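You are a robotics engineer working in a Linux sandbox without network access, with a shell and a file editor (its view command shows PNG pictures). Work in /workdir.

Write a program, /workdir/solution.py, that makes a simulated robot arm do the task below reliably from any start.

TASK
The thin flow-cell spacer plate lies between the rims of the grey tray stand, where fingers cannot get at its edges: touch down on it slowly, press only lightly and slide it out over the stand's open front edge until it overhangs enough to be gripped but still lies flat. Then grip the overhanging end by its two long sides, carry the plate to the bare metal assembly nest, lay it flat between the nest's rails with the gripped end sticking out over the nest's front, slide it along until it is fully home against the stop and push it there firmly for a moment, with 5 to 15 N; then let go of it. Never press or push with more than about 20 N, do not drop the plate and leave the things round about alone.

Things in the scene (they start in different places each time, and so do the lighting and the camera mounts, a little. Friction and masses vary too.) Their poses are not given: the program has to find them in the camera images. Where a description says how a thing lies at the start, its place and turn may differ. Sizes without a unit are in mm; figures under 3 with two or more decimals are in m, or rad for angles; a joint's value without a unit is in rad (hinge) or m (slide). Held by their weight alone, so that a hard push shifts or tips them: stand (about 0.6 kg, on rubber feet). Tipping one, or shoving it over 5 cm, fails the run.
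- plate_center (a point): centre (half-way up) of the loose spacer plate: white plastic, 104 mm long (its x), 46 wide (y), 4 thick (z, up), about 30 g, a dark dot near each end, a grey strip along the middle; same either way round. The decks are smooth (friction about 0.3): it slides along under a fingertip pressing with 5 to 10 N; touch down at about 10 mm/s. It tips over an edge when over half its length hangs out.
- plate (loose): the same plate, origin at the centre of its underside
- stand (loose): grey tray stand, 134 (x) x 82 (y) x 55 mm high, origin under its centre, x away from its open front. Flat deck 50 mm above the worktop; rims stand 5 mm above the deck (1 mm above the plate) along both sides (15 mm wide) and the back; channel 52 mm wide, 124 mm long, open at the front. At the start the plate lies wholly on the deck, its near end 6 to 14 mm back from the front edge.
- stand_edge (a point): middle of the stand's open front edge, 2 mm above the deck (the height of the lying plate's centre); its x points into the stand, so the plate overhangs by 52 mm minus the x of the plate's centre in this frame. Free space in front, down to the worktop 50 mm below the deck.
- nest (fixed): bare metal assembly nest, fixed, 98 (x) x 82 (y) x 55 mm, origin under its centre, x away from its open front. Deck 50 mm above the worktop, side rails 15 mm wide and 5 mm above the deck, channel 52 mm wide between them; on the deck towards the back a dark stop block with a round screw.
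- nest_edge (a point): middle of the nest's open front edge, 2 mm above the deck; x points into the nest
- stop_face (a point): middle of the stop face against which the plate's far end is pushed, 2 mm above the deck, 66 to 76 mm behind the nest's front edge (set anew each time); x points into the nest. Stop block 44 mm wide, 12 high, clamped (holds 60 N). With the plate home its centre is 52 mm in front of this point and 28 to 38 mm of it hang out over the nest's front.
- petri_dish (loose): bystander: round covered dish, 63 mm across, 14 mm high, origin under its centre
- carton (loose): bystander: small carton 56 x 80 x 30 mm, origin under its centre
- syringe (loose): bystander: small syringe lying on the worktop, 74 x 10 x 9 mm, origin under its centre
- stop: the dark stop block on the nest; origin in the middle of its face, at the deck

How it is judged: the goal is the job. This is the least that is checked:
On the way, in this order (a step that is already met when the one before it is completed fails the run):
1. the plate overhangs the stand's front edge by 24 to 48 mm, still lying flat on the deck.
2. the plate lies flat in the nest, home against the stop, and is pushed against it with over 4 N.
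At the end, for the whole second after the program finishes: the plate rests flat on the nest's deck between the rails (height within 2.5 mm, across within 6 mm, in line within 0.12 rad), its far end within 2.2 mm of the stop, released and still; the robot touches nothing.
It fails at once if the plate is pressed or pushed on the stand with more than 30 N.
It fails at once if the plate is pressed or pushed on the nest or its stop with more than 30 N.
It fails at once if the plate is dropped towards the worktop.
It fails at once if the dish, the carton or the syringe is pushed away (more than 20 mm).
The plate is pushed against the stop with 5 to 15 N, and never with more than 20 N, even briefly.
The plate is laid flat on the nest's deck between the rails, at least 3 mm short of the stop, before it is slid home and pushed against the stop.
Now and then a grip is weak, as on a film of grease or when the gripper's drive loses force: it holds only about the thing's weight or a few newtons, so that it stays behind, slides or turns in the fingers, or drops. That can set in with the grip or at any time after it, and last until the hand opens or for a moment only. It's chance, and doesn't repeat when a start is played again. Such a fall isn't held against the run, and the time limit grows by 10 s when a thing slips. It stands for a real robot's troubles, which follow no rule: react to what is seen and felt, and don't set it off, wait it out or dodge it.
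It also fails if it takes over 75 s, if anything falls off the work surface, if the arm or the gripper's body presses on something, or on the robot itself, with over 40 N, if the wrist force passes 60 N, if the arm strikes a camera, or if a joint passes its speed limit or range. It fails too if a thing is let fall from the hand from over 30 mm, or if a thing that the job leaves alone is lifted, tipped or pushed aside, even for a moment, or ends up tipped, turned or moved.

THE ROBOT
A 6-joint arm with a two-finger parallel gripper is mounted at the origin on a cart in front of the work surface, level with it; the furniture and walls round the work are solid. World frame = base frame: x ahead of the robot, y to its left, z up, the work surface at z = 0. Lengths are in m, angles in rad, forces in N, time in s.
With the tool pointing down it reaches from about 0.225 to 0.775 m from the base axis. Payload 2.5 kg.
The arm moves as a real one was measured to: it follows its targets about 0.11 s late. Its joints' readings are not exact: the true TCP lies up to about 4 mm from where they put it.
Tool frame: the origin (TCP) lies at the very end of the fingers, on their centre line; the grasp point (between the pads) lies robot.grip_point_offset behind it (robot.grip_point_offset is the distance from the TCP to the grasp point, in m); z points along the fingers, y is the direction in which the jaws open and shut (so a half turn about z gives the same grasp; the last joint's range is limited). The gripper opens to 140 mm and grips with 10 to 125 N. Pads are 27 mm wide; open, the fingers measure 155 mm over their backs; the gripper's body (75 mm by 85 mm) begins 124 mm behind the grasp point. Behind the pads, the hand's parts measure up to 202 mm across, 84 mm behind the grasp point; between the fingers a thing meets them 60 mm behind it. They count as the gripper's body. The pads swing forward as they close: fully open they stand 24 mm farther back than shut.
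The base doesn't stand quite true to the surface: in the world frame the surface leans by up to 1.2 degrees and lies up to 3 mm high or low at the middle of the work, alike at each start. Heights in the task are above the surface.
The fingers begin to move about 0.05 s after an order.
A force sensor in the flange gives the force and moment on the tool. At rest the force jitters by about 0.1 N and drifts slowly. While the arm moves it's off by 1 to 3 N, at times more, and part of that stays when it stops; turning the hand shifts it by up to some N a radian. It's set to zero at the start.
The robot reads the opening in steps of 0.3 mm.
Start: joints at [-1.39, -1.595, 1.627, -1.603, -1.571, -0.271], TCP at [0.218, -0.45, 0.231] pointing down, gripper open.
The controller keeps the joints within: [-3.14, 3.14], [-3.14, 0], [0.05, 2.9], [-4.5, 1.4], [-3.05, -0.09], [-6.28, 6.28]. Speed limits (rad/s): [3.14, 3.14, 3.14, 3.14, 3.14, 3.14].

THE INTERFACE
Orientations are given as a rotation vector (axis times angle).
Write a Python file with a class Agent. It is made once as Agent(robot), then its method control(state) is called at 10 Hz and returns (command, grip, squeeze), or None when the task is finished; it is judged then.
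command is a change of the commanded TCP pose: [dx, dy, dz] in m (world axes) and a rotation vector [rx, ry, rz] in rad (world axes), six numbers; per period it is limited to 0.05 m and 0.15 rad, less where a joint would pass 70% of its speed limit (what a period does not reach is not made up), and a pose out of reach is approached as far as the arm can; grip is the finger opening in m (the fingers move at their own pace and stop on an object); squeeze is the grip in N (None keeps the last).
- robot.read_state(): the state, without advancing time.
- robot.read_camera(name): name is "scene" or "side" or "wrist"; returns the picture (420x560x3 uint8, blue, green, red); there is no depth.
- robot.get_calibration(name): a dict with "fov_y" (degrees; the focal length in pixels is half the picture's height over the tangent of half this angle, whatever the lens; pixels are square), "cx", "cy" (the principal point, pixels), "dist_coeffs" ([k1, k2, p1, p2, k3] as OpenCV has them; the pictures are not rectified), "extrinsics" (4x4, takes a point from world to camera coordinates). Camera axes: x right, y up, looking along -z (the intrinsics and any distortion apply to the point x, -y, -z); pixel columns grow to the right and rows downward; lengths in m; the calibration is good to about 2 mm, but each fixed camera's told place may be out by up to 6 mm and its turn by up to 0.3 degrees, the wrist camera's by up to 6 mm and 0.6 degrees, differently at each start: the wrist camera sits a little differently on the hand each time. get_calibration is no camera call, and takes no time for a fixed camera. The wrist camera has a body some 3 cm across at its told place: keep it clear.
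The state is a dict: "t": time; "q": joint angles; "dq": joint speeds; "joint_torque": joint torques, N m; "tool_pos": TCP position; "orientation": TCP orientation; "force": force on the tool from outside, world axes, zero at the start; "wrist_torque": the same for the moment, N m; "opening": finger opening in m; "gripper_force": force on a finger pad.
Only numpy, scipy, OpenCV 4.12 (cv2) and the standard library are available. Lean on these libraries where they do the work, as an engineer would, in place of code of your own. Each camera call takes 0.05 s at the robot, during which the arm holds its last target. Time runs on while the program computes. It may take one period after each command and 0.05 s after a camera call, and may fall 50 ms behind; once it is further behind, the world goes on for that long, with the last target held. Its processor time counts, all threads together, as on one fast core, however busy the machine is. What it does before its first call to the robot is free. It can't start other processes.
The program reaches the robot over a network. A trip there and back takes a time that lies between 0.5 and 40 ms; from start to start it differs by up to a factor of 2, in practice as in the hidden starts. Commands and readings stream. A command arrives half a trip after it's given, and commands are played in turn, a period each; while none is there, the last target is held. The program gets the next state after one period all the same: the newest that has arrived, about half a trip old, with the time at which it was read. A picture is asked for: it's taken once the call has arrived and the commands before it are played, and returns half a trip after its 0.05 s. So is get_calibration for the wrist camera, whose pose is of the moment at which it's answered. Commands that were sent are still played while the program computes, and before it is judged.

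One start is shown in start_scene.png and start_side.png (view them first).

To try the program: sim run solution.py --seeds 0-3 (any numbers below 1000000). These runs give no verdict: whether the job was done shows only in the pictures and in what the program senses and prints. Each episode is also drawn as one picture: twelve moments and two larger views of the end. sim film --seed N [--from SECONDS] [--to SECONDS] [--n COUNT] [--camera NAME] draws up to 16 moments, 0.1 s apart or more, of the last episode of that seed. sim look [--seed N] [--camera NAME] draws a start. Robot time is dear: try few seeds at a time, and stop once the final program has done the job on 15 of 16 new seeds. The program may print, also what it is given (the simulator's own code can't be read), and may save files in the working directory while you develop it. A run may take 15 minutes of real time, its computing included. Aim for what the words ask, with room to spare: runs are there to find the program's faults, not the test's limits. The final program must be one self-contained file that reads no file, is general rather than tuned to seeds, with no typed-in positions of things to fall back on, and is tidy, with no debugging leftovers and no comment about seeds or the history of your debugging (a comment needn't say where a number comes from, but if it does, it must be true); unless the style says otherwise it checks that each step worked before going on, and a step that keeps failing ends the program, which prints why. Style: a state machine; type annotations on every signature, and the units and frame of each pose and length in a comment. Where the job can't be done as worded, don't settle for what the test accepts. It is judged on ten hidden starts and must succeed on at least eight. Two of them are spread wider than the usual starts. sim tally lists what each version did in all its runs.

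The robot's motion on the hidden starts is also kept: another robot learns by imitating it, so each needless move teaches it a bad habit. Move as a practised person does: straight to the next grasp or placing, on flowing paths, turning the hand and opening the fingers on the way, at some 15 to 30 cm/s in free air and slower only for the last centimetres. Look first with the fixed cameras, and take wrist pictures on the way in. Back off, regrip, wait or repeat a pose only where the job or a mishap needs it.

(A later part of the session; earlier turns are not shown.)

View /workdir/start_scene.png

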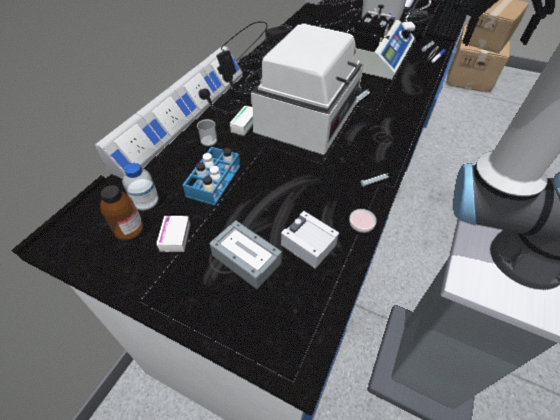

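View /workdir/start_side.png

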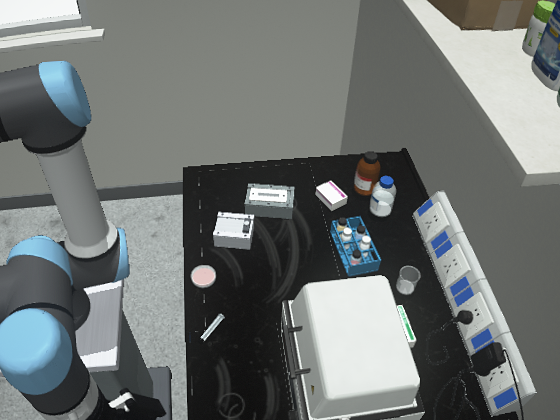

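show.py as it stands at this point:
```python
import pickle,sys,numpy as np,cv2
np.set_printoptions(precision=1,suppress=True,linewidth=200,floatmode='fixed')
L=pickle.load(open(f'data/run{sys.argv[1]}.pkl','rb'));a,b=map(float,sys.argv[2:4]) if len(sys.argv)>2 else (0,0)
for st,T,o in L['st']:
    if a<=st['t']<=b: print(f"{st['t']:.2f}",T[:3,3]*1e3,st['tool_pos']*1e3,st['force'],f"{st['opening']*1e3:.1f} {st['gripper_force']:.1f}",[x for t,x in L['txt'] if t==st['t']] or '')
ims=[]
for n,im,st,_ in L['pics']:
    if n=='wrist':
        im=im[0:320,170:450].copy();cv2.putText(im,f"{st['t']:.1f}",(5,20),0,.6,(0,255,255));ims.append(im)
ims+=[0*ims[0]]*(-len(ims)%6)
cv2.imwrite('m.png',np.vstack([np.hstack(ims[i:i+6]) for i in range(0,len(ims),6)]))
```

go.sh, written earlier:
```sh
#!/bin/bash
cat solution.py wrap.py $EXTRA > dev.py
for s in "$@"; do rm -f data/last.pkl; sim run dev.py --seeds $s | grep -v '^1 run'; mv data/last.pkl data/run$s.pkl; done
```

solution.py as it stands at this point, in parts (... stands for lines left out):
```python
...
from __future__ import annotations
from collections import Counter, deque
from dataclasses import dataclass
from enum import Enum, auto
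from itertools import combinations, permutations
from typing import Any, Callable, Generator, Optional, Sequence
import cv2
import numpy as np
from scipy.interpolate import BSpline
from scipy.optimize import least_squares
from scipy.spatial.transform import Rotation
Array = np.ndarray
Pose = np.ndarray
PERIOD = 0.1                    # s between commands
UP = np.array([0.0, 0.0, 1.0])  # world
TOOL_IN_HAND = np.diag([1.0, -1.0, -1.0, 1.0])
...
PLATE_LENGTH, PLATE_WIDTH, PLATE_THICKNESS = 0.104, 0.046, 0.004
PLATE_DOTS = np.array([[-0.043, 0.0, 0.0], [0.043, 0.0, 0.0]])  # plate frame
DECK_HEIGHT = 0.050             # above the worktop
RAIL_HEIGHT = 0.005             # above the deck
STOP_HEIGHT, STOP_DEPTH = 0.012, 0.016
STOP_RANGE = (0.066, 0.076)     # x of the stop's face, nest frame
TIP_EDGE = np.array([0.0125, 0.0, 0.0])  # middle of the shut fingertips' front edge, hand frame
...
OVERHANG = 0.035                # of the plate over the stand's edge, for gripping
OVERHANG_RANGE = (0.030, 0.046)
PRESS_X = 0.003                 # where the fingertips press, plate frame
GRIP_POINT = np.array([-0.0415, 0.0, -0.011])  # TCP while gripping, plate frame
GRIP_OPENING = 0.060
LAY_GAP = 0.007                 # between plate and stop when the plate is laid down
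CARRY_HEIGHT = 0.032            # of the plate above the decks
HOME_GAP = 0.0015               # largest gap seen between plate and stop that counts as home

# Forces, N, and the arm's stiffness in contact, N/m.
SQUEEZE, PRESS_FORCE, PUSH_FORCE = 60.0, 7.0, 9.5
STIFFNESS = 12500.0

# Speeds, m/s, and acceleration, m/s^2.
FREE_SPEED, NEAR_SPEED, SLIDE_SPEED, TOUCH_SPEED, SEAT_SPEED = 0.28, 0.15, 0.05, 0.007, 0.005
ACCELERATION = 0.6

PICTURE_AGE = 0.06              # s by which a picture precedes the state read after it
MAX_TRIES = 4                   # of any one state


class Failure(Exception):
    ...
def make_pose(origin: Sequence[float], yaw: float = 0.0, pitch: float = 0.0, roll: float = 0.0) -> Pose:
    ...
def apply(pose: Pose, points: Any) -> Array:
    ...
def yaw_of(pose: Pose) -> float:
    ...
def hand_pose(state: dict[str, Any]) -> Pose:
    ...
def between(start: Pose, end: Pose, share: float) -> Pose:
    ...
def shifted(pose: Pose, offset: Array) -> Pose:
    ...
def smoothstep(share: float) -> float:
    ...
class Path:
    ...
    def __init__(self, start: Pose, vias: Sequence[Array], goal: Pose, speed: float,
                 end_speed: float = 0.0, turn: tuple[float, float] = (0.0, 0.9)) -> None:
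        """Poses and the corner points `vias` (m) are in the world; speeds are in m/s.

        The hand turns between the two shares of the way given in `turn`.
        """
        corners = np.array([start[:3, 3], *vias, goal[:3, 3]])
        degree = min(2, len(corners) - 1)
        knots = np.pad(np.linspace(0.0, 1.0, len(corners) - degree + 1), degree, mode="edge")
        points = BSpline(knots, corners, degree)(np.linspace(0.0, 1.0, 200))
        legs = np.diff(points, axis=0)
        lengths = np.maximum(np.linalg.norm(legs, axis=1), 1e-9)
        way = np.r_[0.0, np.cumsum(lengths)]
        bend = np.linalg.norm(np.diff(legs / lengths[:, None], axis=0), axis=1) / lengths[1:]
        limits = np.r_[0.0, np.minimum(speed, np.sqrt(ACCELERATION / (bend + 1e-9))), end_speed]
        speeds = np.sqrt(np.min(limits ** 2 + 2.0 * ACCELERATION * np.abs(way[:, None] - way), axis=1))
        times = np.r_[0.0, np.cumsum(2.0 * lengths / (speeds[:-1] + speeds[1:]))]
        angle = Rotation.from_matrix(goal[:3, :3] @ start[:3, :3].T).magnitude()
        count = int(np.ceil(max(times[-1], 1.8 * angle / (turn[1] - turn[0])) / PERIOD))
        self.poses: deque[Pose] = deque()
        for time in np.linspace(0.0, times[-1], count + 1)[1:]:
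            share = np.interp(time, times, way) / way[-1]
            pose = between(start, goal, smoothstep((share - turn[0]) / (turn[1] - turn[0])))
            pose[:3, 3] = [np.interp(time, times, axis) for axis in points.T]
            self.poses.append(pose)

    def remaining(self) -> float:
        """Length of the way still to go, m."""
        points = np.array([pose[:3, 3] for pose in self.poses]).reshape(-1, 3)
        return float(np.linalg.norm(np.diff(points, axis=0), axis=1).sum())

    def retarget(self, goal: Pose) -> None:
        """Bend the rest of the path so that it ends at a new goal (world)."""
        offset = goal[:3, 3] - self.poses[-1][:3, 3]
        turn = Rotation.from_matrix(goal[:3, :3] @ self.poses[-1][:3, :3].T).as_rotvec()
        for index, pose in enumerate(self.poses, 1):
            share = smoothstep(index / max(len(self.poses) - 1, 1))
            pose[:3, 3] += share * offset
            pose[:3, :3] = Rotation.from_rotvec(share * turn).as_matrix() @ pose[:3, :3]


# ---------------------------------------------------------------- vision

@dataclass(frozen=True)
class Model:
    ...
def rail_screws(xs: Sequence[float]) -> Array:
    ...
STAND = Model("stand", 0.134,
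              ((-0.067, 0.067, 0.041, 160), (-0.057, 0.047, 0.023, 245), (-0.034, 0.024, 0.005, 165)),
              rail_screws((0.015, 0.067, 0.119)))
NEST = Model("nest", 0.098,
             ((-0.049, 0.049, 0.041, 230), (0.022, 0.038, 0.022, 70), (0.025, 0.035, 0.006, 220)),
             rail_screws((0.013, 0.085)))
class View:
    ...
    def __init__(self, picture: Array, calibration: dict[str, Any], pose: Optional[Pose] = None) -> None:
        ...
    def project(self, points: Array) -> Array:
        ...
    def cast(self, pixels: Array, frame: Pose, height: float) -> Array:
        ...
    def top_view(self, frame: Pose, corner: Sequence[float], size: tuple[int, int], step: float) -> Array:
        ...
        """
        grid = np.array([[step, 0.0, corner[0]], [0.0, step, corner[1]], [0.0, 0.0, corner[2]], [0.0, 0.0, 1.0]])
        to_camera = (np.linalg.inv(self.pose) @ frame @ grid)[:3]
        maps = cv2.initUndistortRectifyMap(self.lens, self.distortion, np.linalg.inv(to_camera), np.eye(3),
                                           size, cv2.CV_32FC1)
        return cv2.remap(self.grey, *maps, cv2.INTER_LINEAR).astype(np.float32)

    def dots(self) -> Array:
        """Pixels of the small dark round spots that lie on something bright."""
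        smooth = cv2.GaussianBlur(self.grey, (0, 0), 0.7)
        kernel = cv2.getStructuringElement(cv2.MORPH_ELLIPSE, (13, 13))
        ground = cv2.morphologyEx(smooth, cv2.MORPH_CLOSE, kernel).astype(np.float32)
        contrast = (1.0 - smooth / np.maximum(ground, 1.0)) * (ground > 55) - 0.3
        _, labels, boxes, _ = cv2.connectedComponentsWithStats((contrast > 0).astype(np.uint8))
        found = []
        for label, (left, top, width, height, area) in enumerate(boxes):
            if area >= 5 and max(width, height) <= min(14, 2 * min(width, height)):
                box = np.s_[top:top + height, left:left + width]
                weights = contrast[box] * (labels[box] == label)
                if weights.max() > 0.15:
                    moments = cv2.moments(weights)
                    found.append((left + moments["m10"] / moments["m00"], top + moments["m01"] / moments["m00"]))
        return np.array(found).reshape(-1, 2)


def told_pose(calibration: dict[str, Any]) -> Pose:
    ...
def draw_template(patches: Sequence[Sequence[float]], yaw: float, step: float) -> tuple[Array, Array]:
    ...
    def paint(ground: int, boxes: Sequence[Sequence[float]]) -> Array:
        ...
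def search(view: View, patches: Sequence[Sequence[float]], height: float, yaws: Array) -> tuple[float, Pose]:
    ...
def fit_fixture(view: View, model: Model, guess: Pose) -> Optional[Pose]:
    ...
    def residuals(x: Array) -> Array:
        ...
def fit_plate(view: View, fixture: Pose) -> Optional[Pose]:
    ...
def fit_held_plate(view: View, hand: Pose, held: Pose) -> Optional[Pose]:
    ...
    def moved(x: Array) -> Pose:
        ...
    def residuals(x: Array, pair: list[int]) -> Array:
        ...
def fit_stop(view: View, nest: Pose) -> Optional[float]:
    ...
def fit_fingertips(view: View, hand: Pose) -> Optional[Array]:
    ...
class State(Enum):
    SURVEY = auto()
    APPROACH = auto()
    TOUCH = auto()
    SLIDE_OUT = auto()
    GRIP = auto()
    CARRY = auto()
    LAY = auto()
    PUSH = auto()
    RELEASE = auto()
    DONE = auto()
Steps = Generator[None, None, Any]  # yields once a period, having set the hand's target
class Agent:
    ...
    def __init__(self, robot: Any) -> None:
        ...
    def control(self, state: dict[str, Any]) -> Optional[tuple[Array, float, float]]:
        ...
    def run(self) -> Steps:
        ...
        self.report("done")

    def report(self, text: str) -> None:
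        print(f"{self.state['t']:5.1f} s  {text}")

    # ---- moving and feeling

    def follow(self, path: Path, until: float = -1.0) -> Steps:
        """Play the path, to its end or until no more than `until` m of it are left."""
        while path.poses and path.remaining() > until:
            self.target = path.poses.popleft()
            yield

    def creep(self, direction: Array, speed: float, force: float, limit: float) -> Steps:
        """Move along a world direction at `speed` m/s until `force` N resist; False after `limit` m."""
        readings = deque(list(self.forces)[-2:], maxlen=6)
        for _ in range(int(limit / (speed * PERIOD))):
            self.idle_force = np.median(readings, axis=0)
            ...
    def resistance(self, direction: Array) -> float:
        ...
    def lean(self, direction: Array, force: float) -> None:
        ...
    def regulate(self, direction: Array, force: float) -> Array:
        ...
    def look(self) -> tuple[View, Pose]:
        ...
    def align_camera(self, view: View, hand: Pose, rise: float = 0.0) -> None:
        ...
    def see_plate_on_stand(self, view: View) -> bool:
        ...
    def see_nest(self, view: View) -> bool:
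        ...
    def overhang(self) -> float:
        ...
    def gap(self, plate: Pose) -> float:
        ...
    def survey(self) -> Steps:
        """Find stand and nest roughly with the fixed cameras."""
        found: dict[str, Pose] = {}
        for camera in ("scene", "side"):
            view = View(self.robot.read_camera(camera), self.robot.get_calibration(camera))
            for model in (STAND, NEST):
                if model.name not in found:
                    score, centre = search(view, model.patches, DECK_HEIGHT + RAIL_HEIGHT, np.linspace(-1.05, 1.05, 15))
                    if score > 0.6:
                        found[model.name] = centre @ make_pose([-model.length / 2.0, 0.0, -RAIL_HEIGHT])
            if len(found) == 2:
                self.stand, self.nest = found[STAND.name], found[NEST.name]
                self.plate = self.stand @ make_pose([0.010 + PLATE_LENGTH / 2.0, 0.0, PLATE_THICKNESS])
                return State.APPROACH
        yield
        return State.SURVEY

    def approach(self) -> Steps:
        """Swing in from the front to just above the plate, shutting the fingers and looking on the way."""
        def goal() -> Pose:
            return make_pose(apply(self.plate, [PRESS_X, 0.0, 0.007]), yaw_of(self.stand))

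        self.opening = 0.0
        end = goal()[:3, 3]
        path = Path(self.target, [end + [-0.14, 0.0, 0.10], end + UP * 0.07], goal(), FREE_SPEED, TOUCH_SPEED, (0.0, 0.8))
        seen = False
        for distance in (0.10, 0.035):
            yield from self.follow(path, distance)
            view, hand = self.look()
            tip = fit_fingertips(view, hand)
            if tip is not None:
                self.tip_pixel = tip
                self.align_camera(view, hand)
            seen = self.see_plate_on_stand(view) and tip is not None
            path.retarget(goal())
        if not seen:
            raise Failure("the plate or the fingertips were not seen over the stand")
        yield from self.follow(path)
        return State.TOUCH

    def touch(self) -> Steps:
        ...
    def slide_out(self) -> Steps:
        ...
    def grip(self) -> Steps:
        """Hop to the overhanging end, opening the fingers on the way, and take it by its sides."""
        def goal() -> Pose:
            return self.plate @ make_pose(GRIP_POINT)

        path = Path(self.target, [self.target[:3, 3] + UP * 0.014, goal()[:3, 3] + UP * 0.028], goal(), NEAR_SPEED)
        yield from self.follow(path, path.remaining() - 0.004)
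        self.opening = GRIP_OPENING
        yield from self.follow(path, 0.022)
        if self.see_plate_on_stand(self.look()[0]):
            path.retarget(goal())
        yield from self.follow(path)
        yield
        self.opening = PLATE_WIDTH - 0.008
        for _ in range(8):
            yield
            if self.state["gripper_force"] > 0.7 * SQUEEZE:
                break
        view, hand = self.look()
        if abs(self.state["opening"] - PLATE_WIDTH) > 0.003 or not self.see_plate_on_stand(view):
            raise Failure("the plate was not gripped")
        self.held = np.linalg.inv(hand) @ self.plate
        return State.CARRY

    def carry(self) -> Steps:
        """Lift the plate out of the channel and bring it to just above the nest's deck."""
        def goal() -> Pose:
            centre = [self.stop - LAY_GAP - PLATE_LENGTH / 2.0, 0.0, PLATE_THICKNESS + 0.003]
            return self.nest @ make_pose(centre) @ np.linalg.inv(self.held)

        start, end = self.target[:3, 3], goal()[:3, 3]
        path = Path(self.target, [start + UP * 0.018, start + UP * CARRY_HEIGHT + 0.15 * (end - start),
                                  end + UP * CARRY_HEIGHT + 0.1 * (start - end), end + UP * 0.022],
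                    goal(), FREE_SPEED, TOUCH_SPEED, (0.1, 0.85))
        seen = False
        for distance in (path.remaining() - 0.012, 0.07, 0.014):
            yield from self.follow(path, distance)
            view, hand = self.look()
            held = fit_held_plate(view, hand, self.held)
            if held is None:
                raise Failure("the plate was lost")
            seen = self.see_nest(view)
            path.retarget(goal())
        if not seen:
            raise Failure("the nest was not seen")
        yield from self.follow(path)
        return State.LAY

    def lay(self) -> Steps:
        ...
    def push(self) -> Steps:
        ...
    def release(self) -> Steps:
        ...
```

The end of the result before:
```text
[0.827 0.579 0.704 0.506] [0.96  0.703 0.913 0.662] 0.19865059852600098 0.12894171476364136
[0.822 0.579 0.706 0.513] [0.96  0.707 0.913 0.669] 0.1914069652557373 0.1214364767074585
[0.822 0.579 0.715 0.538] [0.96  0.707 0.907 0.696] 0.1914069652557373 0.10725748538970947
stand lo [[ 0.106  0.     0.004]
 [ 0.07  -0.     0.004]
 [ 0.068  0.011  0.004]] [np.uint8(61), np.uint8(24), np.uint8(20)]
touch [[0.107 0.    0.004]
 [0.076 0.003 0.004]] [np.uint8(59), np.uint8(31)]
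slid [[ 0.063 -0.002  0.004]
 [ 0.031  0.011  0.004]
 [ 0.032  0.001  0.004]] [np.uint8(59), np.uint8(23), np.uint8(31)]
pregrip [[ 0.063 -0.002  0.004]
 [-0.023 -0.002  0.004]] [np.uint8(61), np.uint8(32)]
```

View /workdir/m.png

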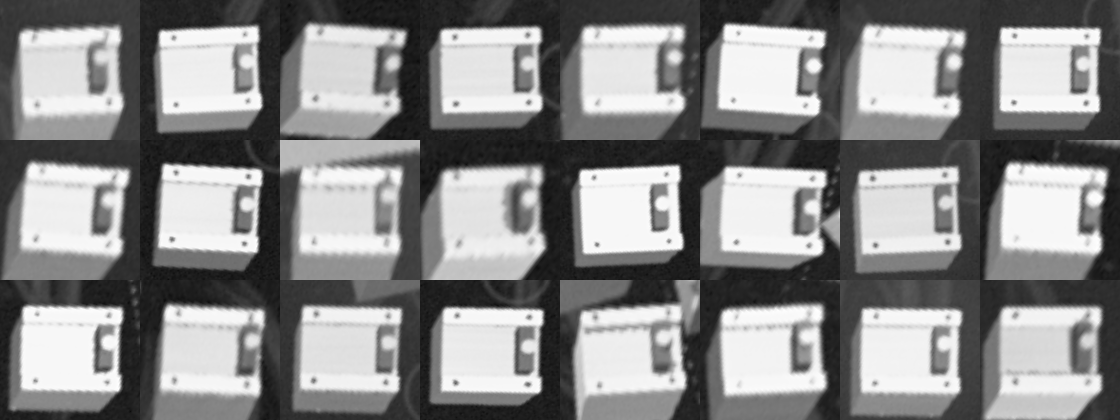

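```bash
cd /workdir; python3 - <<'E'
s=open('solution.py').read()
s=s.replace('''                if weights.max() > 0.15:
''','''                around = smooth[max(top - 1, 0):top + height + 1, max(left - 1, 0):left + width + 1]
                rim = np.r_[around[0], around[-1], around[:, 0], around[:, -1]]
                if weights.max() > 0.15 and rim.min() > around.min() + 12.0:
''')
s=s.replace('''    def dots(self)''','''    def blank(self, corners: Array) -> None:
        """Paint out the polygon with these world corners (m)."""
        cv2.fillConvexPoly(self.grey, np.round(self.project(corners)).astype(np.int32), 20)

    def dots(self)''')
s=s.replace('''make_pose([-model.length / 2.0, 0.0, -RAIL_HEIGHT])
''','''make_pose([-model.length / 2.0, 0.0, -RAIL_HEIGHT])
                if model.name in found:
                    view.blank(apply(found[model.name], model.screws[[0, 1, -1, -2]]))
''')
open('solution.py','w').write(s)
E
./go.sh 2; python3 show.py 2 0 30
```

View /workdir/m.png

```text
seed 2: ran (10.0 s, 0.26 s of it while the program computed)
  peaks (forces smoothed over 0.04 s; joint_speed as a share of its limit): {'wrist_N': 12.13, 'joint_speed': 0.32}
  printed:
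      0.0 s  SURVEY
      0.0 s  APPROACH
      4.7 s  TOUCH
      6.1 s  SLIDE_OUT
      7.4 s  overhang 33.7 mm
      7.4 s  GRIP
    Giving up: the plate was not gripped.
seed 2 drawn, picture: /workdir/pics/film_27_2.png
0.01 [ 219.4 -442.9  230.6] [ 218.3 -449.8  231.2] [ 0.1  0.0 -0.0] 140.0 0.0 ['SURVEY', 'APPROACH']
0.42 [ 220.4 -435.9  230.0] [ 218.5 -448.8  231.1] [-0.4 -1.3 -0.6] 132.2 0.0 
0.53 [ 222.4 -423.0  228.9] [ 219.3 -443.3  230.6] [-0.1 -1.1 -0.1] 107.1 0.0 
0.62 [ 225.5 -403.1  227.2] [ 220.5 -435.6  230.0] [ 0.7 -0.4  0.2] 82.4 0.0 
0.72 [ 229.5 -377.5  225.1] [ 222.4 -422.9  228.9] [-0.4 -2.3  0.3] 57.3 0.0 
0.82 [ 233.7 -350.2  222.7] [ 225.5 -403.8  227.3] [ 0.5 -1.3  0.8] 32.2 0.0 
0.93 [ 238.1 -322.8  220.4] [ 229.4 -379.4  225.4] [-0.3 -1.1  0.6] 7.1 0.0 
1.02 [ 242.5 -295.5  218.0] [ 233.6 -352.6  223.2] [ 0.3 -0.5  1.2] 0.0 0.0 
1.12 [ 246.9 -268.2  215.7] [ 238.0 -325.4  220.9] [ 0.1 -1.0  0.6] 0.0 0.0 
1.23 [ 251.4 -240.9  213.3] [ 242.4 -298.1  218.5] [-0.9 -1.2  0.8] 0.0 0.0 
1.32 [ 255.9 -213.6  210.9] [ 246.9 -270.7  216.1] [-0.5 -1.3 -1.0] 0.0 0.0 
1.43 [ 260.5 -186.3  208.5] [ 251.4 -243.4  213.7] [ 0.6 -1.9 -1.8] 0.0 0.0 
1.52 [ 265.2 -159.1  206.1] [ 256.0 -216.2  211.3] [ 1.2  0.0 -1.5] 0.0 0.0 
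1.62 [ 269.9 -131.8  203.7] [ 260.7 -188.9  208.9] [ 0.1 -0.9 -1.5] 0.0 0.0 
1.73 [ 274.8 -104.6  201.2] [ 265.4 -161.6  206.5] [ 0.4 -1.2 -1.5] 0.0 0.0 
1.82 [279.6 -77.3 198.8] [ 270.1 -134.4  204.0] [ 1.2  0.0 -1.0] 0.0 0.0 
1.93 [284.6 -50.1 196.3] [ 275.0 -107.2  201.6] [-1.4 -0.4  0.2] 0.0 0.0 
2.02 [289.7 -22.9 193.8] [279.9 -80.0 199.1] [-0.4  0.8 -0.3] 0.0 0.0 
2.12 [294.9   4.2 191.3] [284.9 -52.9 196.6] [-0.1  0.5 -0.2] 0.0 0.0 
2.23 [300.2  31.4 188.8] [289.9 -25.8 194.1] [-0.3  1.0 -0.8] 0.0 0.0 
2.33 [305.6  58.5 186.2] [295.1   1.3 191.6] [ 0.2  0.5 -0.3] 0.0 0.0 
2.42 [311.2  85.6 183.6] [300.4  28.4 189.1] [-0.9  1.6  0.4] 0.0 0.0 
2.52 [316.9 112.6 181.0] [305.8  55.5 186.6] [-0.2  0.1  0.5] 0.0 0.0 
2.62 [322.9 139.6 178.3] [311.3  82.5 184.0] [ 0.4 -0.5  0.2] 0.0 0.0 
2.73 [329.0 166.5 175.6] [317.0 109.5 181.4] [ 1.6  1.6 -1.3] 0.0 0.0 
2.83 [335.4 193.4 172.8] [322.9 136.5 178.8] [-2.1  0.3 -1.5] 0.0 0.0 
2.92 [342.2 220.2 170.0] [329.0 163.5 176.1] [-0.7  1.9 -0.7] 0.0 0.0 
3.02 [349.3 246.9 167.1] [335.4 190.4 173.4] [ 0.4 -0.4 -0.5] 0.0 0.0 
3.12 [357.0 273.4 164.1] [342.1 217.2 170.6] [-0.2  0.4 -0.5] 0.0 0.0 
3.23 [365.3 299.7 160.9] [349.2 243.9 167.7] [ 0.3 -0.2 -0.1] 0.0 0.0 
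3.33 [374.6 325.6 157.6] [356.8 270.4 164.7] [ 0.6 -0.2  0.3] 0.0 0.0 
3.42 [385.2 349.8 154.1] [365.1 296.8 161.6] [-0.7 -0.0  0.2] 0.0 0.0 
3.52 [395.6 367.9 150.9] [374.3 322.5 158.3] [0.6 0.9 0.7] 0.0 0.0 
3.62 [405.8 378.9 148.2] [384.4 346.2 154.8] [-0.5 -0.1 -0.2] 0.0 0.0 
3.73 [414.9 382.3 146.0] [394.7 364.7 151.5] [-0.9  0.9  0.6] 0.0 0.0 
3.83 [426.9 382.3 142.9] [404.6 376.3 148.5] [-0.3  2.2  0.3] 0.0 0.0 
3.92 [443.9 381.6 135.9] [414.4 381.1 146.1] [-0.3  1.9  1.1] 0.0 0.0 
4.08 [461.4 379.8 123.6] [428.7 382.3 142.1] [-1.0  0.2  0.8] 0.0 0.0 
4.18 [473.9 377.4 107.8] [443.0 381.7 135.9] [-2.7  1.5  1.9] 0.0 0.0 
4.28 [482.9 375.2  89.1] [459.2 380.1 124.4] [1.7 1.9 1.1] 0.0 0.0 
4.44 [488.1 373.8  74.1] [474.5 377.3 106.0] [-0.2  1.5  1.9] 0.0 0.0 
4.54 [490.0 373.2  64.8] [481.8 375.6  91.1] [-0.5  0.5  0.8] 0.0 0.0 
4.64 [490.0 373.2  61.1] [486.9 374.0  76.4] [0.8 0.2 0.3] 0.0 0.0 
4.74 [490.0 373.2  60.4] [489.2 373.3  66.6] [ 1.0  0.8 -0.4] 0.0 0.0 ['TOUCH']
4.84 [490.0 373.2  59.7] [489.8 373.2  62.0] [ 0.6  1.6 -0.3] 0.0 0.0 
4.94 [490.0 373.2  59.0] [490.0 373.2  60.5] [0.5 0.6 0.4] 0.0 0.0 
5.04 [490.0 373.2  58.3] [490.0 373.2  59.8] [-0.0  1.0 -0.1] 0.0 0.0 
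5.14 [490.0 373.2  57.6] [490.0 373.2  59.1] [0.4 0.7 0.6] 0.0 0.0 
5.24 [490.0 373.2  56.9] [490.0 373.2  58.4] [0.1 0.8 0.1] 0.0 0.0 
5.34 [490.0 373.2  56.2] [490.0 373.2  57.7] [-0.1  0.7  0.5] 0.0 0.0 
5.44 [490.0 373.2  55.5] [490.0 373.2  57.0] [-0.4  1.3  0.8] 0.0 0.0 
5.54 [490.0 373.2  54.8] [490.0 373.2  56.3] [-0.8  0.9  0.6] 0.0 0.0 
5.64 [490.0 373.2  54.1] [490.0 373.2  55.6] [-0.1  1.3  0.8] 0.0 0.0 
5.74 [490.0 373.2  53.4] [490.0 373.2  54.9] [0.1 0.9 0.8] 0.0 0.0 
5.84 [490.0 373.2  52.7] [490.0 373.2  54.2] [-0.1  0.8  1.1] 0.0 0.0 
5.94 [490.0 373.2  52.0] [490.0 373.2  53.5] [-0.5  1.1  1.0] 0.0 0.0 
6.04 [490.0 373.2  52.6] [490.2 373.3  53.1] [-2.8 -0.2  9.8] 0.0 4.6 
6.14 [487.5 373.7  52.7] [490.3 373.4  53.1] [-3.8 -0.6 12.0] 0.0 5.6 ['SLIDE_OUT']
6.30 [483.0 374.6  52.6] [490.0 373.5  53.2] [2.3 0.3 4.6] 0.0 2.1 
6.40 [478.5 375.5  52.5] [487.9 373.8  53.1] [1.5 0.2 4.5] 0.0 2.2 
6.50 [473.9 376.4  52.4] [483.9 374.6  53.1] [ 1.1 -0.2  3.8] 0.0 2.1 
6.60 [469.4 377.3  52.3] [479.5 375.5  53.0] [ 1.1 -0.3  4.4] 0.0 2.4 
6.70 [464.9 378.2  52.2] [475.0 376.5  53.0] [2.8 0.4 4.7] 0.0 2.7 
6.80 [460.3 379.1  52.1] [470.6 377.4  53.0] [3.7 0.5 5.5] 0.0 3.0 
6.90 [455.8 380.0  52.1] [466.1 378.3  53.0] [2.4 0.4 6.6] 0.0 3.2 
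7.00 [451.3 381.0  52.1] [461.6 379.2  52.9] [2.9 0.2 7.0] 0.0 3.4 
7.10 [446.7 381.9  52.0] [457.1 380.1  52.9] [2.1 0.2 7.0] 0.0 3.4 
7.20 [444.2 382.3  52.0] [452.6 381.0  52.9] [1.9 0.3 7.3] 0.0 3.5 
7.30 [444.2 382.3  52.0] [448.3 381.9  52.9] [2.3 0.2 7.2] 0.0 3.4 
7.40 [444.0 382.4  55.0] [445.8 382.4  52.9] [2.1 1.0 7.2] 0.0 3.7 ['overhang 33.7 mm', 'GRIP']
7.57 [440.3 383.2  62.0] [444.7 382.5  53.1] [0.2 1.4 0.6] -0.0 0.2 
7.67 [430.3 385.5  66.8] [443.4 382.4  55.4] [ 0.9  0.9 -1.2] 7.8 0.0 
7.77 [417.4 388.4  67.6] [439.6 383.4  61.0] [ 0.0  1.0 -0.4] 32.9 0.0 
7.87 [409.1 390.3  63.3] [430.7 385.5  65.7] [-0.1  0.3  0.5] 57.6 0.0 
7.97 [403.6 391.4  53.5] [419.4 388.1  66.7] [0.0 0.2 1.1] 60.0 0.0 
8.13 [401.9 391.8  44.6] [409.0 390.5  62.2] [0.3 1.0 1.8] 60.0 0.0 
8.23 [401.8 391.8  41.6] [404.8 391.3  54.4] [-0.8  0.9  0.5] 60.0 0.0 
8.33 [401.8 391.8  41.6] [402.3 391.6  46.3] [ 0.0  0.6 -0.8] 60.0 0.0 
8.43 [401.8 391.8  41.6] [401.8 391.7  42.5] [ 0.7  0.4 -0.4] 60.0 0.0 
8.53 [401.8 391.8  41.6] [401.8 391.8  41.7] [0.5 0.8 0.2] 52.2 0.0 
8.63 [401.8 391.8  41.6] [401.9 391.9  41.8] [-0.7 -0.3  3.8] 42.4 60.3
```

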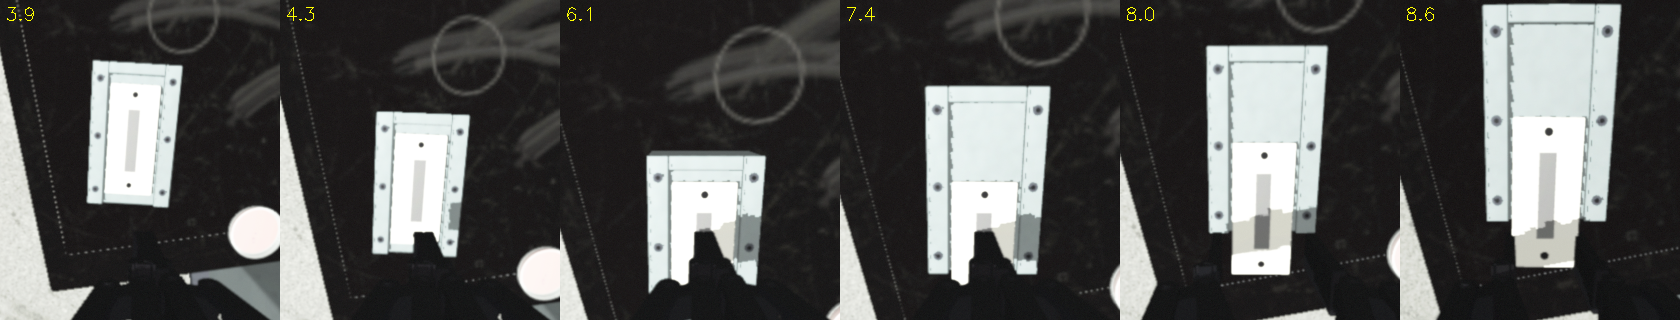

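```bash
cd /workdir; python3 - <<'E'
s=open('solution.py').read()
s=s.replace('= 60.0, 7.0, 9.5','= 40.0, 7.0, 9.5')
s=s.replace('abs(self.state["opening"] - PLATE_WIDTH) > 0.003','abs(self.state["opening"] - PLATE_WIDTH) > 0.006')
s=s.replace('self.opening = PLATE_WIDTH - 0.008','self.opening = PLATE_WIDTH - 0.012')
s=s.replace('''        path = Path(self.target, [end + [-0.14, 0.0, 0.10], end + UP * 0.07], goal(), FREE_SPEED, TOUCH_SPEED, (0.0, 0.8))
''','''        drawn_in = end * (1.0 - 0.18 / np.linalg.norm(end[:2])) + UP * 0.12
        path = Path(self.target, [drawn_in, end + UP * 0.07], goal(), FREE_SPEED, TOUCH_SPEED, (0.0, 0.8))
''')
open('solution.py','w').write(s)
E
./go.sh 2; python3 show.py 2 7.5 30
```

View /workdir/m.png

```text
seed 2: ran (5.38 s, 0.29 s of it while the program computed)
  peaks (forces smoothed over 0.04 s; joint_speed as a share of its limit): {'wrist_N': 2.23, 'joint_speed': 0.31}
  printed:
      0.0 s  SURVEY
      0.0 s  APPROACH
    Giving up: the plate or the fingertips were not seen over the stand.
seed 2 drawn, picture: /workdir/pics/film_28_2.png
```

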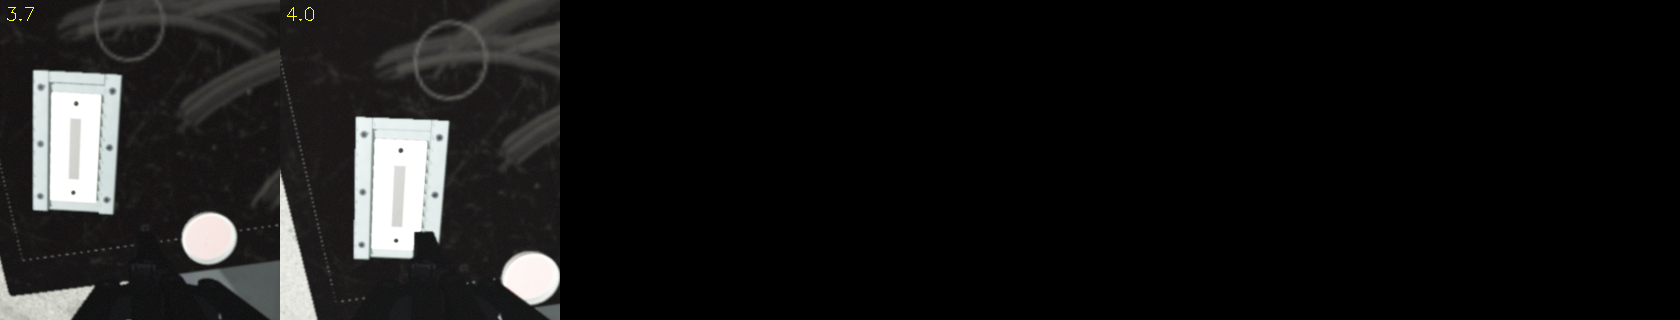

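```bash
cd /workdir; python3 - <<'E'
s=open('solution.py').read()
a=s.index('    def remaining(');b=s.index('        for index, pose in enumerate(self.poses, 1)')
s=s[:a]+'''    def retarget(self, goal: Pose) -> None:
        """Bend the rest of the path so that it ends at a new goal (world)."""
        offset = goal[:3, 3] - self.goal[:3, 3]
        turn = Rotation.from_matrix(goal[:3, :3] @ self.goal[:3, :3].T).as_rotvec()
        needed = np.sqrt(6.0 * np.linalg.norm(offset) / ACCELERATION) / PERIOD
        while len(self.poses) < max(needed, np.linalg.norm(turn) / 0.06):
            self.poses.append(self.goal.copy())
        self.goal = goal
'''+s[b:]
s=s.replace("smoothstep(index / max(len(self.poses) - 1, 1))","smoothstep(index / len(self.poses))")
s=s.replace("        self.poses: deque[Pose] = deque()\n","        self.goal = goal\n        self.poses: deque[Pose] = deque()\n")
s=s.replace('''        speeds = np.sqrt(np.min(limits ** 2 + 2.0 * ACCELERATION * np.abs(way[:, None] - way), axis=1))
''','''        apart = way[:, None] - way
        speeds = np.sqrt(np.min(limits ** 2 + 2.0 * np.maximum(ACCELERATION * apart, -BRAKING * apart), axis=1))
''')
s=s.replace("ACCELERATION = 0.6","ACCELERATION, BRAKING = 0.6, 0.3")
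s=s.replace('''until: float = -1.0) -> Steps:
        """Play the path, to its end or until no more than `until` m of it are left."""
        while path.poses and path.remaining() > until:
            self.target = path.poses.popleft()
            yield
''','''within: float = 0.0) -> Steps:
        """Play the path to its end, or for at least a period and until the hand is `within` m of its goal."""
        while path.poses:
            self.target = path.poses.popleft()
            yield
            if np.linalg.norm(self.state["tool_pos"] - path.goal[:3, 3]) < within:
                return
''')
s=s.replace('''        for distance in (0.10, 0.035):
            yield from self.follow(path, distance)
''','''        for distance in (0.12, 0.035, 0.0):
            if seen and distance == 0.0:
                break
            yield from self.follow(path, distance)
''')
s=s.replace('''        yield from self.follow(path, path.remaining() - 0.004)
        self.opening = GRIP_OPENING
        yield from self.follow(path, 0.022)
''','''        yield from self.follow(path, np.inf)
        self.opening = GRIP_OPENING
        yield from self.follow(path, 0.030)
''')
s=s.replace("(path.remaining() - 0.012, 0.07, 0.014)","(0.09, 0.020)")
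open('solution.py','w').write(s)
E
./go.sh 2; python3 show.py 2 3.3 30
```

View /workdir/m.png

```text
seed 2: ran (16.46 s, 0.28 s of it while the program computed)
  peaks (forces smoothed over 0.04 s; joint_speed as a share of its limit): {'wrist_N': 14.79, 'joint_speed': 0.31}
  printed:
      0.0 s  SURVEY
      0.0 s  APPROACH
      4.7 s  TOUCH
      6.1 s  SLIDE_OUT
      7.3 s  overhang 33.8 mm
      7.3 s  GRIP
      8.8 s  CARRY
     11.2 s  LAY
     12.1 s  laid 7.0 mm short of the stop [13.47631644  0.15805253  3.9520378 ]
     12.1 s  PUSH
     14.0 s  pushed with 9.2 N, gap -0.6
     14.1 s  RELEASE
     15.1 s  gap 0.1 mm, across 0.2 mm, turn 0.001 rad
     15.1 s  done
seed 2 drawn, picture: /workdir/pics/film_29_2.png
3.34 [400.4 309.9 150.7] [380.4 267.4 157.3] [1.6 0.5 1.1] 0.0 0.0 
3.44 [411.0 323.6 147.9] [389.8 289.1 154.1] [-0.8  1.4  0.7] 0.0 0.0 
3.54 [424.3 334.5 144.5] [399.7 307.2 151.2] [1.1 1.7 0.2] 0.0 0.0 
3.64 [441.7 348.2 137.6] [410.5 321.6 148.3] [-0.9  0.3  1.1] 0.0 0.0 
3.74 [457.8 360.4 127.1] [423.9 333.8 144.6] [-0.9 -0.1  0.7] 0.0 0.0 
3.90 [469.9 368.8 114.1] [443.0 349.0 136.5] [-1.4  0.3  1.7] 0.0 0.0 
4.00 [477.7 373.4 100.1] [456.3 359.0 127.8] [1.1 2.0 0.7] 0.0 0.0 
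4.10 [482.0 374.9  86.9] [468.2 367.3 115.2] [0.9 0.5 0.1] 0.0 0.0 
4.20 [483.9 374.6  75.9] [476.3 372.3 101.5] [-0.4  1.9  0.8] 0.0 0.0 
4.30 [486.1 373.9  67.9] [481.0 374.3  88.4] [ 1.2  1.1 -0.2] 0.0 0.0 
4.46 [489.0 373.4  63.1] [484.0 374.5  75.5] [-0.1  1.8  1.3] 0.0 0.0 
4.56 [490.5 373.3  61.1] [486.1 374.0  69.0] [0.4 1.3 0.4] 0.0 0.0 
4.66 [490.5 373.3  60.4] [488.4 373.5  64.0] [0.2 0.7 0.3] 0.0 0.0 ['TOUCH']
4.76 [490.5 373.3  59.7] [490.0 373.3  61.5] [ 0.7  0.8 -0.2] 0.0 0.0 
4.86 [490.5 373.3  59.0] [490.4 373.3  60.4] [ 1.1  0.8 -0.2] 0.0 0.0 
4.96 [490.5 373.3  58.3] [490.5 373.3  59.7] [ 0.3  0.7 -0.2] 0.0 0.0 
5.06 [490.5 373.3  57.6] [490.5 373.3  59.0] [ 0.4  1.1 -0.0] 0.0 0.0 
5.16 [490.5 373.3  56.9] [490.5 373.3  58.3] [0.1 0.8 0.4] 0.0 0.0 
5.26 [490.5 373.3  56.2] [490.5 373.3  57.6] [0.4 0.8 0.3] 0.0 0.0 
5.36 [490.5 373.3  55.5] [490.5 373.3  56.9] [-0.0  0.8  0.5] 0.0 0.0 
5.46 [490.5 373.3  54.8] [490.5 373.3  56.2] [-0.0  1.1  0.4] 0.0 0.0 
5.56 [490.5 373.3  54.1] [490.5 373.3  55.5] [-0.5  1.2  0.9] 0.0 0.0 
5.66 [490.5 373.3  53.4] [490.5 373.3  54.8] [-0.1  1.0  0.6] 0.0 0.0 
5.76 [490.5 373.3  52.7] [490.5 373.3  54.1] [0.1 0.8 0.9] 0.0 0.0 
5.86 [490.5 373.3  52.0] [490.5 373.3  53.4] [-0.3  0.3  1.0] 0.0 0.0 
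5.96 [490.5 373.3  52.6] [490.6 373.4  53.1] [-3.3 -0.4 10.4] 0.0 4.8 
6.06 [487.8 373.8  52.7] [490.8 373.5  53.1] [-3.7 -1.2 12.5] 0.0 5.8 ['SLIDE_OUT']
6.22 [483.1 374.8  52.6] [490.5 373.5  53.2] [2.0 0.3 5.0] 0.0 2.1 
6.32 [478.4 375.7  52.5] [488.2 373.9  53.1] [ 2.4 -0.2  4.4] 0.0 2.1 
6.42 [473.7 376.6  52.4] [484.0 374.7  53.1] [1.8 0.6 3.9] 0.0 2.1 
6.52 [469.0 377.6  52.3] [479.4 375.7  53.0] [ 1.2 -0.3  4.4] 0.0 2.3 
6.62 [464.3 378.5  52.2] [474.8 376.6  53.0] [ 1.5 -0.1  4.5] 0.0 2.6 
6.72 [459.5 379.4  52.1] [470.1 377.6  53.0] [3.3 0.8 4.5] 0.0 2.9 
6.82 [454.8 380.4  52.1] [465.5 378.6  53.0] [3.7 0.8 6.7] 0.0 3.1 
6.92 [450.1 381.3  52.1] [460.8 379.5  52.9] [2.6 0.4 7.2] 0.0 3.3 
7.02 [446.1 382.1  52.1] [456.1 380.4  52.9] [ 2.8 -0.1  7.3] 0.0 3.4 
7.12 [444.8 382.4  52.0] [451.5 381.4  52.9] [2.8 0.4 6.9] 0.0 3.4 
7.22 [444.8 382.4  52.0] [447.8 382.1  52.9] [1.8 0.9 7.3] 0.0 3.5 
7.32 [444.6 382.4  54.5] [446.1 382.5  52.9] [1.1 0.2 7.1] 0.0 3.6 ['overhang 33.8 mm', 'GRIP']
7.48 [441.9 383.0  60.8] [445.3 382.5  53.1] [0.3 1.4 0.9] -0.0 0.7 
7.58 [434.2 384.7  65.7] [444.1 382.4  54.9] [ 0.5  0.8 -0.3] 7.8 0.0 
7.68 [422.6 387.3  67.8] [441.3 383.1  60.0] [ 0.9 -0.5 -0.3] 32.9 0.0 
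7.78 [413.2 389.4  66.2] [434.2 384.7  64.8] [-0.5  1.0 -0.4] 57.6 0.0 
7.88 [406.8 390.8  60.5] [424.1 387.1  67.1] [-0.5 -0.4  0.5] 60.0 0.0 
7.98 [403.6 391.5  52.7] [414.8 389.2  65.8] [-0.1  0.7  1.2] 60.0 0.0 
8.15 [402.5 391.7  47.0] [406.9 390.9  59.8] [0.6 0.3 1.4] 60.0 0.0 
8.25 [402.1 391.8  43.6] [404.3 391.4  53.6] [-0.4  1.3  0.1] 60.0 0.0 
8.35 [402.0 391.9  42.5] [402.7 391.7  47.9] [0.1 1.0 0.1] 60.0 0.0 
8.45 [402.0 391.9  42.5] [402.2 391.8  44.3] [ 1.2  0.3 -0.5] 60.0 0.0 
8.55 [402.0 391.9  42.5] [402.0 391.8  42.8] [ 0.5  0.5 -0.4] 60.0 0.0 
8.65 [402.0 391.9  42.5] [402.0 391.9  42.6] [ 0.6  0.3 -0.2] 52.2 0.0 
8.75 [402.0 391.7  45.4] [402.1 391.9  42.7] [-0.9 -0.2  2.7] 43.4 40.9 ['CARRY']
8.92 [402.8 389.6  53.7] [402.0 391.8  43.1] [ 0.3 -0.1 -1.2] 43.4 40.7 
9.02 [405.6 382.2  62.6] [402.0 391.3  45.9] [-0.7  0.5 -1.1] 43.4 40.7 
9.12 [410.3 369.5  68.8] [403.0 388.8  53.1] [-0.0  1.5 -0.1] 43.4 40.7 
9.22 [416.7 352.2  71.9] [405.7 381.9  61.3] [ 0.3  1.6 -1.6] 43.4 40.7 
9.32 [425.2 329.4  74.0] [410.3 369.9  67.6] [-0.8  1.4 -0.0] 43.4 40.7 
9.42 [434.7 303.7  75.5] [416.7 352.9  71.4] [-0.9  1.9  0.1] 43.4 40.7 
9.52 [444.3 277.9  76.3] [424.9 331.0  73.7] [-0.7  0.2 -1.0] 43.4 40.7 
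9.62 [453.8 252.2  76.9] [434.2 306.1  75.2] [-0.6  0.7 -0.8] 43.4 40.7 
9.72 [462.8 227.9  77.1] [443.7 280.4  76.2] [1.5 0.3 0.5] 43.4 40.7 
9.82 [470.8 206.3  77.2] [453.1 255.0  76.8] [-0.3 -0.3 -1.9] 43.4 40.7 
9.92 [477.8 187.5  77.0] [462.1 230.8  77.1] [-0.7 -0.4 -0.4] 43.4 40.7 
10.02 [483.8 171.3  76.6] [470.1 209.0  77.2] [-0.9  1.5  0.7] 43.4 40.7 
10.18 [488.8 157.9  75.8] [478.3 186.4  76.9] [-0.4  2.0 -0.2] 43.4 40.7 
10.28 [492.7 147.2  74.3] [483.3 173.0  76.5] [ 0.3  0.6 -0.9] 43.4 40.7 
10.38 [495.8 138.9  70.1] [488.2 159.7  75.7] [-0.8  0.1  0.0] 43.4 40.7 
10.47 [497.7 133.8  61.7] [492.3 148.7  74.0] [-0.7  0.4 -1.0] 43.4 40.7 
10.57 [498.4 132.1  54.0] [495.4 140.3  69.8] [ 0.3  0.6 -0.5] 43.4 40.7 
10.68 [499.5 129.8  49.0] [497.4 134.9  62.4] [ 1.2  1.6 -0.3] 43.4 40.7 
10.83 [501.9 125.1  46.8] [498.4 131.9  53.8] [-0.4 -0.1  0.3] 43.4 40.7 
10.93 [504.7 119.5  46.8] [499.5 129.6  49.8] [-0.2  0.6 -0.7] 43.4 40.7 
11.03 [507.1 114.9  46.8] [501.9 125.5  47.6] [-1.5  2.4  5.9] 43.4 41.2 
11.13 [508.1 112.9  46.8] [504.8 120.5  47.4] [-1.5  3.7  7.7] 43.4 41.3 
11.23 [508.1 112.9  46.3] [506.9 115.9  47.2] [-0.3  0.7 -0.4] 43.4 40.7 ['LAY']
11.33 [508.1 112.9  45.8] [507.7 113.5  46.7] [-0.3  0.5 -0.3] 43.4 40.7 
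11.43 [508.1 112.9  45.3] [508.0 113.0  46.3] [-0.3  1.2  0.2] 43.4 40.7 
11.53 [508.1 112.9  44.8] [508.0 112.9  45.8] [-0.2  0.5 -0.3] 43.4 40.7 
11.63 [508.1 112.9  44.3] [508.0 112.9  45.3] [-0.4  0.9 -0.5] 43.4 40.7 
11.73 [508.1 112.9  43.8] [508.0 112.9  44.8] [ 0.0  0.5 -0.2] 43.4 40.7 
11.83 [508.1 112.9  43.3] [508.0 112.9  44.3] [0.4 0.4 0.3] 43.4 40.7 
11.93 [508.1 112.9  42.8] [508.0 112.9  43.8] [0.1 0.8 1.3] 43.4 40.8 
12.03 [508.1 112.9  43.4] [508.2 112.9  43.5] [-0.4  0.4  4.1] 43.4 41.0 
12.13 [509.6 112.5  43.4] [508.2 112.9  43.3] [-1.2  0.7  4.9] 43.4 41.1 ['laid 7.0 mm short of the stop [13.47631644  0.15805253  3.9520378 ]', 'PUSH']
12.29 [511.6 112.1  43.4] [508.4 112.9  43.5] [-0.5  0.8  2.6] 43.4 40.9 
12.39 [513.1 111.8  43.4] [509.7 112.6  43.6] [-0.7  0.8  3.2] 43.4 40.9 
12.49 [513.6 111.7  43.4] [511.5 112.2  43.6] [-0.7  0.2  2.7] 43.4 40.9 
12.59 [514.1 111.5  43.4] [512.9 111.9  43.6] [-1.2  0.5  2.8] 43.4 41.0 
12.69 [514.6 111.4  43.4] [513.7 111.7  43.6] [-1.3  0.5  3.7] 43.4 41.0 
12.79 [515.1 111.3  43.4] [514.2 111.6  43.6] [-1.5  0.8  3.5] 43.4 41.0 
12.89 [515.6 111.2  43.4] [514.7 111.5  43.6] [-1.8  1.4  3.9] 43.4 41.0 
12.99 [516.0 111.1  43.4] [515.2 111.4  43.6] [-1.4  0.7  3.9] 43.4 41.0 
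13.09 [516.0 111.1  43.4] [515.5 111.3  43.6] [-4.3  1.5  5.8] 43.4 41.2 
13.19 [516.1 111.1  43.4] [515.6 111.3  43.5] [-7.5  1.3  8.0] 43.4 41.4 
13.29 [516.2 111.1  43.4] [515.6 111.3  43.5] [-7.9  1.7  8.8] 43.4 41.4 
13.39 [516.2 111.1  43.4] [515.6 111.3  43.5] [-8.6  1.7  9.3] 43.4 41.4 
13.49 [516.3 111.0  43.4] [515.7 111.3  43.5] [-9.3  1.5  9.6] 43.4 41.5 
13.59 [516.3 111.0  43.4] [515.7 111.3  43.5] [-10.3   1.3   9.9] 43.4 41.5 
13.69 [516.3 111.0  43.4] [515.7 111.3  43.5] [-10.3   1.6  10.4] 43.4 41.5 
13.79 [516.3 111.0  43.4] [515.7 111.3  43.5] [-10.5   1.3  10.1] 43.4 41.5 
13.89 [516.3 111.0  43.4] [515.7 111.3  43.5] [-10.5   1.5  10.3] 43.4 41.5 
13.99 [515.7 111.2  43.4] [515.7 111.3  43.5] [-10.4   1.9  10.6] 43.4 41.6 ['pushed with 9.2 N, gap -0.6']
14.09 [515.7 111.2  43.4] [515.6 111.3  43.5] [-9.0  1.4  9.4] 43.4 41.5 ['RELEASE']
14.19 [515.7 111.2  43.4] [515.6 111.3  43.5] [-0.5  0.4  0.3] 51.2 0.0 
14.29 [515.1 111.3  45.8] [515.8 111.2  43.4] [-0.2  0.5 -0.4] 60.0 0.0 
14.39 [513.3 111.7  53.2] [515.6 111.2  43.7] [ 0.1  0.4 -0.2] 60.0 0.0 
14.49 [510.8 112.3  63.8] [514.8 111.3  46.3] [ 0.8  0.6 -0.7] 60.0 0.0 
14.59 [508.7 112.7  72.4] [513.2 111.7  53.0] [-0.1  2.0 -0.0] 60.0 0.0 
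14.69 [507.2 113.0  78.5] [511.1 112.2  62.5] [ 0.5  0.6 -0.1] 60.0 0.0 
14.79 [506.3 113.2  82.2] [509.1 112.7  71.2] [-1.0  0.5  0.1] 60.0 0.0 
14.89 [506.0 113.3  83.4] [507.6 113.0  77.5] [0.2 1.2 0.1] 60.0 0.0 
14.99 [506.0 113.3  83.4] [506.6 113.2  81.4] [-0.4  1.0  0.2] 60.0 0.0 
15.09 [506.0 113.3  83.4] [506.1 113.3  83.0] [-1.0  1.7 -0.0] 60.0 0.0 ['gap 0.1 mm, across 0.2 mm, turn 0.001 rad', 'done']
```

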